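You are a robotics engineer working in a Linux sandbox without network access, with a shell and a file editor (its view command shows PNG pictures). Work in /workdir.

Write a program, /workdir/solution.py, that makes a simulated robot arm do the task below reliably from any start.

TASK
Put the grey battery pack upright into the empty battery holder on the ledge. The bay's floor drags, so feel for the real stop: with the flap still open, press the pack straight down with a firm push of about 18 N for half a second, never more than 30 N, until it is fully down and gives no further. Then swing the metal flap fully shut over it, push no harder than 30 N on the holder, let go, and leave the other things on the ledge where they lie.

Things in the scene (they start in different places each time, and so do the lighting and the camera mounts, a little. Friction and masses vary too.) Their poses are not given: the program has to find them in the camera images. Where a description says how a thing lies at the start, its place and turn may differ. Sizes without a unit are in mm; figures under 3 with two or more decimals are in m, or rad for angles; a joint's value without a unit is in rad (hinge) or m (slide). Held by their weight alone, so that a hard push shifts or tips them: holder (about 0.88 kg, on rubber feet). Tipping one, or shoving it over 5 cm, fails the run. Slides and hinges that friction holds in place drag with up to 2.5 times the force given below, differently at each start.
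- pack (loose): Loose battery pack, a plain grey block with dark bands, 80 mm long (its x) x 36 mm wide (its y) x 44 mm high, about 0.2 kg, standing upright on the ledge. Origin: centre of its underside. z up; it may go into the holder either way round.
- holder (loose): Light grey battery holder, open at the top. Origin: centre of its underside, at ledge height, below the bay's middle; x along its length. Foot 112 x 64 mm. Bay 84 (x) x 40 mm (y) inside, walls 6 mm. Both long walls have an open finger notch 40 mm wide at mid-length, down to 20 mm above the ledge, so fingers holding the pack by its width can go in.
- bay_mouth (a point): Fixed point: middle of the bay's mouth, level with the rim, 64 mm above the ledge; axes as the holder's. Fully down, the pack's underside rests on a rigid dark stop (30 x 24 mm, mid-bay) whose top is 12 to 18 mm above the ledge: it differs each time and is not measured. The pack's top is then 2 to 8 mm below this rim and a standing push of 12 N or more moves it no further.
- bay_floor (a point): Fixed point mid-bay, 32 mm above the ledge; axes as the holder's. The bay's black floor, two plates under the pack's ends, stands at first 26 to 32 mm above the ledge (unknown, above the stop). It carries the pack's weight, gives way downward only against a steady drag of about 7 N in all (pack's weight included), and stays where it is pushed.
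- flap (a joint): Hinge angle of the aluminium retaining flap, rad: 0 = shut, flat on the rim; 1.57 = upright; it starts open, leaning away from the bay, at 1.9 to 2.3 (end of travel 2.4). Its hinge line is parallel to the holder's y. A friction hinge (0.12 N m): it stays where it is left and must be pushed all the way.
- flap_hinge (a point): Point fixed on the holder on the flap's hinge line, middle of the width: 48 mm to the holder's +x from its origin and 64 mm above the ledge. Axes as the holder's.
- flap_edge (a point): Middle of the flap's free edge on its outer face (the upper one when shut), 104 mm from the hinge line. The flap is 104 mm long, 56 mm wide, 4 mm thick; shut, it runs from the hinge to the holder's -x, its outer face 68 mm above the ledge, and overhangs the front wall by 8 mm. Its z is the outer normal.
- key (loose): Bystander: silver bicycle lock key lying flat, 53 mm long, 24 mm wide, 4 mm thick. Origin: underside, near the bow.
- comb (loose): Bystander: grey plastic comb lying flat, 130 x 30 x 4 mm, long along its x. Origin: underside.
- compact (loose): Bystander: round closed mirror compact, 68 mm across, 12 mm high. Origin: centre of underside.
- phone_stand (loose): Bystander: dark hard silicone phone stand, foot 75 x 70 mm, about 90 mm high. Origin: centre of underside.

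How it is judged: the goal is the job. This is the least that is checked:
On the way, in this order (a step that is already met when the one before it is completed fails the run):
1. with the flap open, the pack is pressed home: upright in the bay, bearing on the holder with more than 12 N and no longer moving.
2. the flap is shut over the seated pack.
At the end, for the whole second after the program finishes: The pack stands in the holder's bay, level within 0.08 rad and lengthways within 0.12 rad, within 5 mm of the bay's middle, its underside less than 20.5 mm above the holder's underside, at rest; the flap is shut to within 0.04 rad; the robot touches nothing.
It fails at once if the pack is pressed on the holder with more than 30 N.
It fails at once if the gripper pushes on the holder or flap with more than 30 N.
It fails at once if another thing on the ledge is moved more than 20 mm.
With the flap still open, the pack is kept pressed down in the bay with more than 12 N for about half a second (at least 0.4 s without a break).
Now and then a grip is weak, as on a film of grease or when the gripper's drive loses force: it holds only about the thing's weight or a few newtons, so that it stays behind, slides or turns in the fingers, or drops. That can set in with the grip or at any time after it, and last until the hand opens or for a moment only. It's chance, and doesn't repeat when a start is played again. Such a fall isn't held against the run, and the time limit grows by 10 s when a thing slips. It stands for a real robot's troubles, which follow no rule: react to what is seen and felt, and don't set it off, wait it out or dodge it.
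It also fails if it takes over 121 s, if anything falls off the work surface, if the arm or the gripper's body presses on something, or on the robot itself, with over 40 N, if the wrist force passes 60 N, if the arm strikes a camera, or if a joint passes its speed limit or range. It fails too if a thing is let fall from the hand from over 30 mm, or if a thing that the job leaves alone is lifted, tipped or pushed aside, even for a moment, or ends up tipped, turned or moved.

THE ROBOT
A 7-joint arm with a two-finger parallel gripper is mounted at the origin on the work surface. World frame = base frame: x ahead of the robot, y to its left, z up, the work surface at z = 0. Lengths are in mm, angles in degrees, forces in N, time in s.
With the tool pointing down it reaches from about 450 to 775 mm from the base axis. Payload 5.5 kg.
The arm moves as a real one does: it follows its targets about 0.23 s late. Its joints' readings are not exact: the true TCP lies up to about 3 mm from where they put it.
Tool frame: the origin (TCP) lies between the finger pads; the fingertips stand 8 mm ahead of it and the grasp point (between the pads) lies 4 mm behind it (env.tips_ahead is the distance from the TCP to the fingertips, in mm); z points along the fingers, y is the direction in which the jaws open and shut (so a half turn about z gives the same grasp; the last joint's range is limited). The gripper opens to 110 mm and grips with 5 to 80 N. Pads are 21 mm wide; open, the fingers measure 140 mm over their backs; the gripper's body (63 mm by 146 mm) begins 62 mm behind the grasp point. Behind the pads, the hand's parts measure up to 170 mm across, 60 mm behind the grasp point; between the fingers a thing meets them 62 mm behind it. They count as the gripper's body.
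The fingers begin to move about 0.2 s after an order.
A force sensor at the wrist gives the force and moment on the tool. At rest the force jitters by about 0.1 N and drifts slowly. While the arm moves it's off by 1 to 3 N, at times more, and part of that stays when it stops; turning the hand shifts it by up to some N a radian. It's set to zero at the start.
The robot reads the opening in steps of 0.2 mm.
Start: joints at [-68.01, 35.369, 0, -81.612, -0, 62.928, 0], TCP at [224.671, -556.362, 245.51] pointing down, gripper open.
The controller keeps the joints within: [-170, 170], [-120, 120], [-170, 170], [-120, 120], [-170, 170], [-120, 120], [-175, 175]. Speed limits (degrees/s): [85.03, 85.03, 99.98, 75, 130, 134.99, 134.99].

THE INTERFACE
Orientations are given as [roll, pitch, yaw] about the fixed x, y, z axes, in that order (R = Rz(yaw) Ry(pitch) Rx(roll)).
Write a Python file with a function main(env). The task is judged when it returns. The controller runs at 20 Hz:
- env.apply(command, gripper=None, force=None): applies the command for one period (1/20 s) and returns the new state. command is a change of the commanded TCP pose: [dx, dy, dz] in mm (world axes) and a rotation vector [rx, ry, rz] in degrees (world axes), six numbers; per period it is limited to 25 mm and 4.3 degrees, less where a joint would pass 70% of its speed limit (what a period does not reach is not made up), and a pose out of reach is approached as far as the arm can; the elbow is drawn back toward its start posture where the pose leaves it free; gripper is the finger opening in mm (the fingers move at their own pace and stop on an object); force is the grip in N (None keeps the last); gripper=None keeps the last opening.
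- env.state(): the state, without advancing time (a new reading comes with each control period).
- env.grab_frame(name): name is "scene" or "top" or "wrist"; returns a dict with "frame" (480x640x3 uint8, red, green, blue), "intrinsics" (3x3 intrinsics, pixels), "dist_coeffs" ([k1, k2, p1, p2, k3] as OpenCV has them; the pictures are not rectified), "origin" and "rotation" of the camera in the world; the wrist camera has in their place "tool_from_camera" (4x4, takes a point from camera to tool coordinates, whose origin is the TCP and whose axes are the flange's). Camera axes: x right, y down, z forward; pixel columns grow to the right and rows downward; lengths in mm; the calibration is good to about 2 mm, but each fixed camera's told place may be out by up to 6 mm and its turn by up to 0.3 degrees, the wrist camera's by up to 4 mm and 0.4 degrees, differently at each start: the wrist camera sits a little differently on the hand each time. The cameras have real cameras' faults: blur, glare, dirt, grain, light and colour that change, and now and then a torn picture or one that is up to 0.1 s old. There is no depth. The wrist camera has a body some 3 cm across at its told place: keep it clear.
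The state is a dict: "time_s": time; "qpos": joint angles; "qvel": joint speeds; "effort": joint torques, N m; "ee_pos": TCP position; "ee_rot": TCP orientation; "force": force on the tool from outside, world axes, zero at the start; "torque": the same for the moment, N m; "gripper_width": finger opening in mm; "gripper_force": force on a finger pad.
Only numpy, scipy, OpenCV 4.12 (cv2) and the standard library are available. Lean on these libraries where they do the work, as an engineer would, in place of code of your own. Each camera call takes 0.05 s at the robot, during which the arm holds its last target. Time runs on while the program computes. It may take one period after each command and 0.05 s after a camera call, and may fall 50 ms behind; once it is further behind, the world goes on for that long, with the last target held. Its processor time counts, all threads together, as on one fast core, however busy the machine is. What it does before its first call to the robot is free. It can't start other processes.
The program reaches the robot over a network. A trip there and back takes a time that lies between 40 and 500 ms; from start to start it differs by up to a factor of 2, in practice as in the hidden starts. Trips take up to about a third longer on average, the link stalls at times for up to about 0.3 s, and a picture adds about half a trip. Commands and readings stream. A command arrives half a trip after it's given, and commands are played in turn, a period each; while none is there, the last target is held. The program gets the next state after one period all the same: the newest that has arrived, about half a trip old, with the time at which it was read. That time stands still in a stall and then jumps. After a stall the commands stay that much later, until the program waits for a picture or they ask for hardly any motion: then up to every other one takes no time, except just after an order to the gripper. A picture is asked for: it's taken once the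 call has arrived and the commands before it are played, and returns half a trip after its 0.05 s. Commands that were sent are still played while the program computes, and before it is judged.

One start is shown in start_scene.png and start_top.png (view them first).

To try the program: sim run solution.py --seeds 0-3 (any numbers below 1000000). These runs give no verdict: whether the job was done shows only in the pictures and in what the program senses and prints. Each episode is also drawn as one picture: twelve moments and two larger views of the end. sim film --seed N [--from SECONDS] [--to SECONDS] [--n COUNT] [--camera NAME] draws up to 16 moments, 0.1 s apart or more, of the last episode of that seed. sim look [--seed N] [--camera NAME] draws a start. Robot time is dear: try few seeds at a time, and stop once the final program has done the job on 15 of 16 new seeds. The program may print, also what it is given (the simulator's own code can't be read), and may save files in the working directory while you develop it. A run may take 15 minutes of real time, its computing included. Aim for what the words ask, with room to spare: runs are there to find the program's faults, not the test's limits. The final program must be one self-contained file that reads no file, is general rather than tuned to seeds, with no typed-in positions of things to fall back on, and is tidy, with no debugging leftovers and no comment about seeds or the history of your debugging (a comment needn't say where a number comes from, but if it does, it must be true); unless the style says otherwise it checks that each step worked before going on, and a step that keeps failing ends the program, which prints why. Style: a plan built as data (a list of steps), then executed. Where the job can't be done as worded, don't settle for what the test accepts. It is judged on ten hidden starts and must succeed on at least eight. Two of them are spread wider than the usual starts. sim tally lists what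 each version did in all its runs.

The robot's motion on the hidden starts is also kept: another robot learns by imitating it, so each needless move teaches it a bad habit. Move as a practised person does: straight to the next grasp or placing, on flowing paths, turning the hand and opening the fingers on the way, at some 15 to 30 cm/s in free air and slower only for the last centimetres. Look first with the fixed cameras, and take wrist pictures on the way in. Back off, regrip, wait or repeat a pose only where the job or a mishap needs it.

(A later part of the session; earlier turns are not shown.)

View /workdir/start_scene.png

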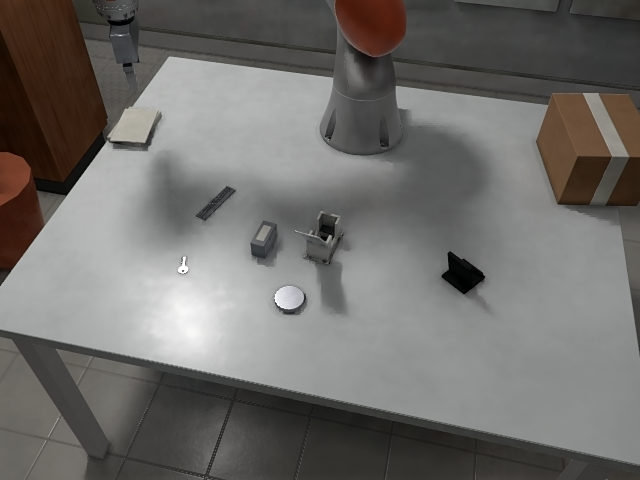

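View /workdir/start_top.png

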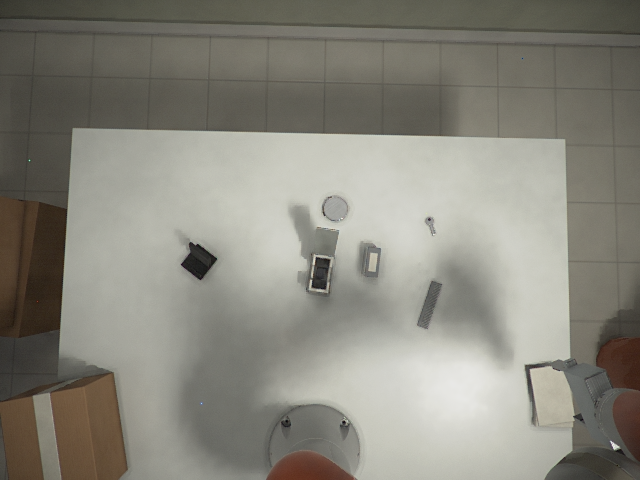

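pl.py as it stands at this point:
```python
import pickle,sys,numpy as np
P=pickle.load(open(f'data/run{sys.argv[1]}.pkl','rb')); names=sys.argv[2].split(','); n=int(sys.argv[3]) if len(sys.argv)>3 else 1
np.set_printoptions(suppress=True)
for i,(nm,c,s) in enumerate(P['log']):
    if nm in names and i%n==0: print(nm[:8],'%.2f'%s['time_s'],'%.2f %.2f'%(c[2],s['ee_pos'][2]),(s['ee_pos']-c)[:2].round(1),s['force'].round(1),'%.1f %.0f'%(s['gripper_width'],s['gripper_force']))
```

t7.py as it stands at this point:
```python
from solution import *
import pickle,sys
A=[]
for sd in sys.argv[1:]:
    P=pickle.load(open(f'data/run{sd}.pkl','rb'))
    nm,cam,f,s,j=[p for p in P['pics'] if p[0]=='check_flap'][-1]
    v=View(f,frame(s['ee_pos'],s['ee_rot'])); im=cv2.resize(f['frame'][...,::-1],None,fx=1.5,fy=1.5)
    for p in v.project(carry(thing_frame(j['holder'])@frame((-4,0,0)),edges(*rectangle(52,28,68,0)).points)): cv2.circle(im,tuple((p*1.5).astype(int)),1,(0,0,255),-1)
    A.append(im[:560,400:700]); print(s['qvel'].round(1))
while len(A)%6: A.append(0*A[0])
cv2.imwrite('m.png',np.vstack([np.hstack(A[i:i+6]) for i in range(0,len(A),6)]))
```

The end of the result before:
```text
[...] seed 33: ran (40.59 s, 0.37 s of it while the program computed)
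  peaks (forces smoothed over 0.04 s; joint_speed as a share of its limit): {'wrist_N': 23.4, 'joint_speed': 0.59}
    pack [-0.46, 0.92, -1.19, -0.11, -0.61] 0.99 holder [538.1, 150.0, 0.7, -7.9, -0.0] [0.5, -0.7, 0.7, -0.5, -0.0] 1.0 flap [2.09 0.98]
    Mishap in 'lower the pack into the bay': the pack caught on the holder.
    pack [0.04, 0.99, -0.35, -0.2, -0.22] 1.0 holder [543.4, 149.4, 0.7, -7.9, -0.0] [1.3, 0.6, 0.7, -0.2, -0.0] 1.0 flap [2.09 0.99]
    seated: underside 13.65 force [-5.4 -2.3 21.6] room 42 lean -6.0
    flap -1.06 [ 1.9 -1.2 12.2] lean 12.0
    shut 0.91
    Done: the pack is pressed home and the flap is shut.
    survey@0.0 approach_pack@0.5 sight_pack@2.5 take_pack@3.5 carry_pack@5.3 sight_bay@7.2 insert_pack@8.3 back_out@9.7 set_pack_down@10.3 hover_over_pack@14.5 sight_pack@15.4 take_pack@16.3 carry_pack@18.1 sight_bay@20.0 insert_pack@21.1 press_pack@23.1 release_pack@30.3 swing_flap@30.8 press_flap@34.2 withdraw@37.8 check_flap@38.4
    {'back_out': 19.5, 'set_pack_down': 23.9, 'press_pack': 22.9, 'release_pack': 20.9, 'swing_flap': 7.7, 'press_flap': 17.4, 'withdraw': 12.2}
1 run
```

```bash
cd /workdir; python3 - <<'E'
import pickle,cv2,numpy as np
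A=[]
for sd in (30,31):
    P=pickle.load(open(f'data/run{sd}.pkl','rb'))['pics']
    A.append(np.hstack([P[2][2]['frame'],P[0][2]['frame'],P[-1][2]['frame']])[...,::-1])
cv2.imwrite('m.png',np.vstack(A))
E
sim film --seed 30 --from 6.8 --to 8.3 --n 16; python3 pl.py 23 press_with_tips 6;python3 pl.py 33 insert_pack,back_out,set_pack_down 3 | head -50;  python3 pl.py 23 take_pack,carry_pack | sed -n 30,42p
```

View /workdir/m.png

```text
picture: /workdir/pics/part_1_30.png
press_wi 19.84 108.43 130.00 [ 0. -0.] [-0.6  0.6 -0.1] 47.9 0
press_wi 20.16 85.80 121.32 [ 0.2 -0. ] [-1.2  0.9  0.6] 7.6 0
press_wi 20.46 79.71 96.94 [0.1 0. ] [-0.   0.8 -0.1] 2.9 0
press_wi 20.70 73.93 85.46 [ 0. -0.] [-1.1  0.5 -0.2] 2.9 0
press_wi 21.04 73.45 77.62 [-0. -0.] [-0.5  0.8  0.3] 2.9 0
press_wi 21.36 73.45 73.89 [ 0. -0.] [-0.7  0.5  0.3] 2.9 0
press_wi 21.67 73.45 73.49 [ 0. -0.] [-0.6  0.7  0.2] 2.9 0
press_wi 21.94 72.80 73.47 [ 0. -0.] [-0.5  0.6  0.3] 2.9 0
press_wi 22.23 72.66 73.17 [ 0. -0.] [-0.6  0.7  0.2] 2.9 0
press_wi 22.56 72.14 72.78 [ 0. -0.] [-0.7  0.8  0.2] 2.9 0
press_wi 22.83 71.81 72.35 [ 0. -0.] [-0.7  0.7  0.2] 2.9 0
press_wi 23.16 71.33 71.97 [ 0. -0.] [-0.6  0.9  0. ] 2.9 0
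press_wi 23.46 70.96 71.58 [ 0. -0.] [-0.6  0.9  0.2] 2.9 0
press_wi 23.74 70.58 71.21 [ 0. -0.] [-0.6  0.8 -0. ] 2.9 0
press_wi 24.06 70.17 70.78 [-0. -0.] [-0.6  0.6  0.1] 2.9 0
press_wi 24.37 69.83 70.47 [ 0. -0.] [-0.5  0.8 -0.1] 2.9 0
press_wi 24.64 69.44 70.06 [0. 0.] [-0.6  0.6  0. ] 2.9 0
press_wi 24.97 69.02 69.63 [0. 0.] [-0.6  0.7  0.1] 2.9 0
press_wi 25.25 68.66 69.27 [ 0. -0.] [-0.5  0.6 -0.1] 2.9 0
press_wi 25.52 68.29 68.92 [ 0. -0.] [-0.6  0.7  0.1] 2.9 0
press_wi 25.86 67.85 68.51 [ 0. -0.] [-0.7  0.7  0.3] 2.9 0
press_wi 26.12 67.47 68.11 [0. 0.] [-0.8  0.7  0.3] 2.9 0
press_wi 26.46 67.05 67.67 [ 0. -0.] [-0.7  0.6  0.3] 2.9 0
press_wi 26.76 66.72 67.29 [ 0. -0.] [-0.7  0.7  0. ] 2.9 0
press_wi 27.05 66.27 66.89 [ 0. -0.] [-0.8  0.7  0.1] 2.9 0
press_wi 27.35 66.18 66.55 [0. 0.] [-1.4  0.9  4.9] 2.9 2
press_wi 27.66 66.18 66.29 [0.1 0. ] [-1.6  0.8  4.8] 2.9 2
press_wi 27.95 66.18 66.27 [0.1 0. ] [-1.5  0.8  4.7] 2.9 2
press_wi 28.25 65.84 66.26 [0.1 0. ] [-1.6  0.8  4.8] 2.9 2
press_wi 28.54 65.84 66.03 [ 0.1 -0. ] [-1.6  0.8  4.7] 2.9 2
press_wi 28.85 65.84 65.91 [0. 0.] [-1.6  0.9  4.7] 2.9 2
press_wi 29.12 65.48 65.90 [0. 0.] [-1.4  0.8  4.8] 2.9 2
press_wi 29.43 65.48 65.90 [ 0.1 -0. ] [-1.6  0.8  4.9] 2.9 2
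press_wi 29.75 65.48 65.61 [0. 0.] [-1.5  0.7  4.8] 2.9 2
press_wi 30.03 65.48 65.56 [0.1 0. ] [-1.6  0.7  4.7] 2.9 2
press_wi 30.34 65.14 65.55 [ 0. -0.] [-1.5  0.7  4.8] 2.9 2
press_wi 30.64 65.14 65.37 [0.1 0. ] [-2.1  0.7  8.5] 2.9 4
press_wi 30.92 65.14 65.33 [0.1 0. ] [-3.1  0.6 13.2] 2.9 7
press_wi 31.26 65.14 65.34 [0.1 0. ] [-3.   0.6 13.5] 2.9 7
press_wi 31.51 65.02 65.32 [0.1 0.1] [-3.1  0.7 13.5] 2.9 7
press_wi 31.81 65.02 65.28 [0.1 0. ] [-3.9  0.7 17.5] 2.9 9
press_wi 32.15 65.02 65.25 [0.1 0. ] [-3.9  0.5 18.1] 2.9 9
insert_p 8.43 134.74 134.96 [-0.7 -3.3] [-0.1 -0.4 -1.8] 35.8 10
insert_p 8.58 133.40 134.97 [ -4.2 -20.6] [-0.1 -0.3 -1.8] 35.8 10
insert_p 8.72 131.21 134.92 [ -9.7 -48.4] [-0.1 -1.3 -1.7] 35.8 10
insert_p 8.88 128.33 134.38 [-12.6 -63.9] [-0.7 -1.6 -1.8] 35.8 10
insert_p 9.03 114.86 132.96 [-10.  -51.7] [-0.1 -1.4 -2.2] 35.8 10
insert_p 9.18 102.57 130.97 [ -5.1 -28. ] [-0.4  1.1 -1.5] 35.8 10
insert_p 9.34 93.73 124.79 [-1.7 -9.9] [-0.6  1.  -1.6] 35.8 10
insert_p 9.48 84.89 114.35 [-0.5 -3.2] [-0.1  0.2 -1.9] 35.8 10
insert_p 9.64 76.06 103.18 [-0.2 -0.9] [ 0.3  0.5 -1.7] 35.8 10
back_out 9.79 76.52 93.86 [-0.3 -0.2] [-7.1  0.5  7.4] 35.8 10
back_out 9.95 94.38 84.38 [-0.3  0. ] [-10.2   1.1  12.2] 35.8 10
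back_out 10.06 123.73 78.99 [-0.2  0.1] [-8.1 -0.3 17.8] 36.1 10
back_out 10.25 141.59 81.02 [-0.2 -0. ] [-0.   0.1 -3.9] 36.1 10
set_pack 10.38 144.98 94.07 [0.1 0.8] [-0.3  0.2 -4.4] 36.1 10
set_pack 10.54 144.66 119.03 [ 3.  13.7] [-0.2 -0.  -1.3] 36.1 10
set_pack 10.68 143.95 134.02 [ 8.6 41.9] [ 0.6  0.5 -1.1] 36.1 10
set_pack 10.85 142.94 142.09 [15.6 78.5] [ 0.   0.8 -1.4] 36.1 10
set_pack 10.99 141.90 143.70 [ 21.3 106.8] [-0.7  2.3 -1.5] 36.1 10
set_pack 11.12 140.87 143.74 [ 25.5 126. ] [-0.5  1.  -2.5] 36.1 10
set_pack 11.27 139.84 143.17 [ 27.9 135.9] [-0.1 -0.9 -2.1] 36.1 10
set_pack 11.44 138.81 142.08 [ 27.4 131.9] [-0.4  0.7 -1.5] 36.1 10
set_pack 11.57 137.78 141.21 [ 28.6 137.1] [-0.3 -0.1 -2.2] 36.1 10
set_pack 11.69 136.74 140.38 [ 30.5 146.4] [-0.4  0.9 -1.3] 36.1 10
set_pack 11.90 135.67 138.98 [ 27.  128.9] [-0.7 -1.1 -1.5] 36.1 10
set_pack 12.02 124.36 138.16 [ 25.4 120.9] [-0.6  0.1 -1.8] 36.1 10
set_pack 12.17 100.47 137.13 [18.5 86.4] [-0.2  0.1 -1.7] 36.1 10
set_pack 12.34 78.09 134.59 [ 9.7 42.2] [-0.2 -3.  -0.3] 36.1 10
set_pack 12.49 65.20 123.89 [ 4.1 16.6] [-0.1 -2.  -0.1] 36.1 10
set_pack 12.62 57.70 108.37 [1.7 6.2] [-0.1 -0.9 -1.4] 36.1 10
set_pack 12.80 50.20 83.79 [0.5 1.3] [ 0.3 -0.2 -2.4] 36.1 10
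set_pack 12.94 42.70 70.43 [0.2 0.4] [ 0.4 -0.1 -2.2] 36.1 10
set_pack 12.94 35.20 70.43 [0.2 0.4] [ 0.4 -0.1 -2.2] 36.1 10
set_pack 13.25 27.89 52.07 [-0.   0.1] [-0.3 -0.5 -2.5] 36.1 10
set_pack 13.38 27.00 47.09 [ 0.4 -0.2] [ 2.7 -0.1  9.1] 36.1 10
set_pack 13.52 27.00 42.52 [ 0.4 -0.1] [2.  0.1 6.1] 36.1 10
set_pack 13.52 27.00 42.52 [ 0.4 -0.1] [2.  0.1 6.1] 36.1 10
set_pack 13.79 27.00 31.09 [ 0.1 -0. ] [ 1.4 -0.4  2.7] 36.1 10
set_pack 13.97 27.00 28.16 [ 0.1 -0. ] [-2.5  0.1 18. ] 36.1 10
set_pack 14.14 27.00 27.67 [ 0.2 -0.1] [-3.9  2.3 21.6] 36.1 10
set_pack 14.29 27.00 27.51 [ 0.2 -0.1] [-3.8  2.1 21.7] 36.1 10
set_pack 14.44 27.00 27.24 [ 0.1 -0.1] [-0.6 -0.2 -0.5] 42.8 0
insert_p 21.17 134.93 134.96 [-0.2 -0.9] [-0.2 -0.5 -1.9] 35.8 10
insert_p 21.30 133.98 134.97 [ -2.  -13.4] [-0.2 -0.3 -1.8] 35.8 10
insert_p 21.44 131.96 134.95 [ -5.7 -39.6] [-0.2 -0.6 -1.7] 35.8 10
insert_p 21.62 129.91 134.68 [ -8.9 -63. ] [ 0.1 -1.6 -1.6] 35.8 10
insert_p 21.74 120.14 133.92 [ -9.  -64.6] [-0.  -2.1 -1.5] 35.8 10
insert_p 21.93 105.74 131.87 [ -5.  -37.9] [-0.8  0.5 -1. ] 35.8 10
insert_p 22.08 96.76 127.81 [ -1.8 -15.4] [-0.1  1.8 -1.2] 35.8 10
insert_p 22.21 87.91 119.69 [-0.7 -6. ] [-0.3  0.7 -1.8] 35.8 10
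insert_p 22.38 79.06 106.66 [-0.2 -1.5] [ 0.6 -0.2 -1.3] 35.8 10
take_pac 5.27 37.00 37.51 [-0. -0.] [-0.1 -0.7  0.2] 62.0 0
take_pac 5.32 37.00 37.32 [-0. -0.] [-0.2 -0.6  0.2] 62.0 0
take_pac 5.37 37.00 37.24 [ 0. -0.] [-0.2 -0.4  0. ] 62.0 0
take_pac 5.40 37.00 37.17 [-0.  -0.1] [-0.1 -0.7  0.1] 62.0 0
take_pac 5.45 37.00 37.11 [-0. -0.] [-0.1 -0.6  0.2] 62.0 0
take_pac 5.51 37.00 37.06 [-0. -0.] [-0.3 -0.6  0.1] 57.1 0
take_pac 5.58 37.00 37.07 [-0. -0.] [-9.2  2.6  1.9] 36.7 0
take_pac 5.62 37.00 37.06 [-0. -0.] [-0.3 -0.4  1. ] 35.8 10
carry_pa 5.67 37.88 37.03 [-0. -0.] [-0.6 -0.4  1. ] 35.8 10
carry_pa 5.72 40.48 37.04 [ 0. -0.] [-0.6 -0.4  1.1] 35.8 10
carry_pa 5.73 44.82 37.06 [-0.  -0.1] [-0.6 -0.4  1. ] 35.8 10
carry_pa 5.78 50.90 37.04 [ 0. -0.] [-0.6 -0.3  1.1] 35.8 10
carry_pa 5.87 58.72 37.04 [-0. -0.] [-0.7 -0.4  1.3] 35.8 10
```

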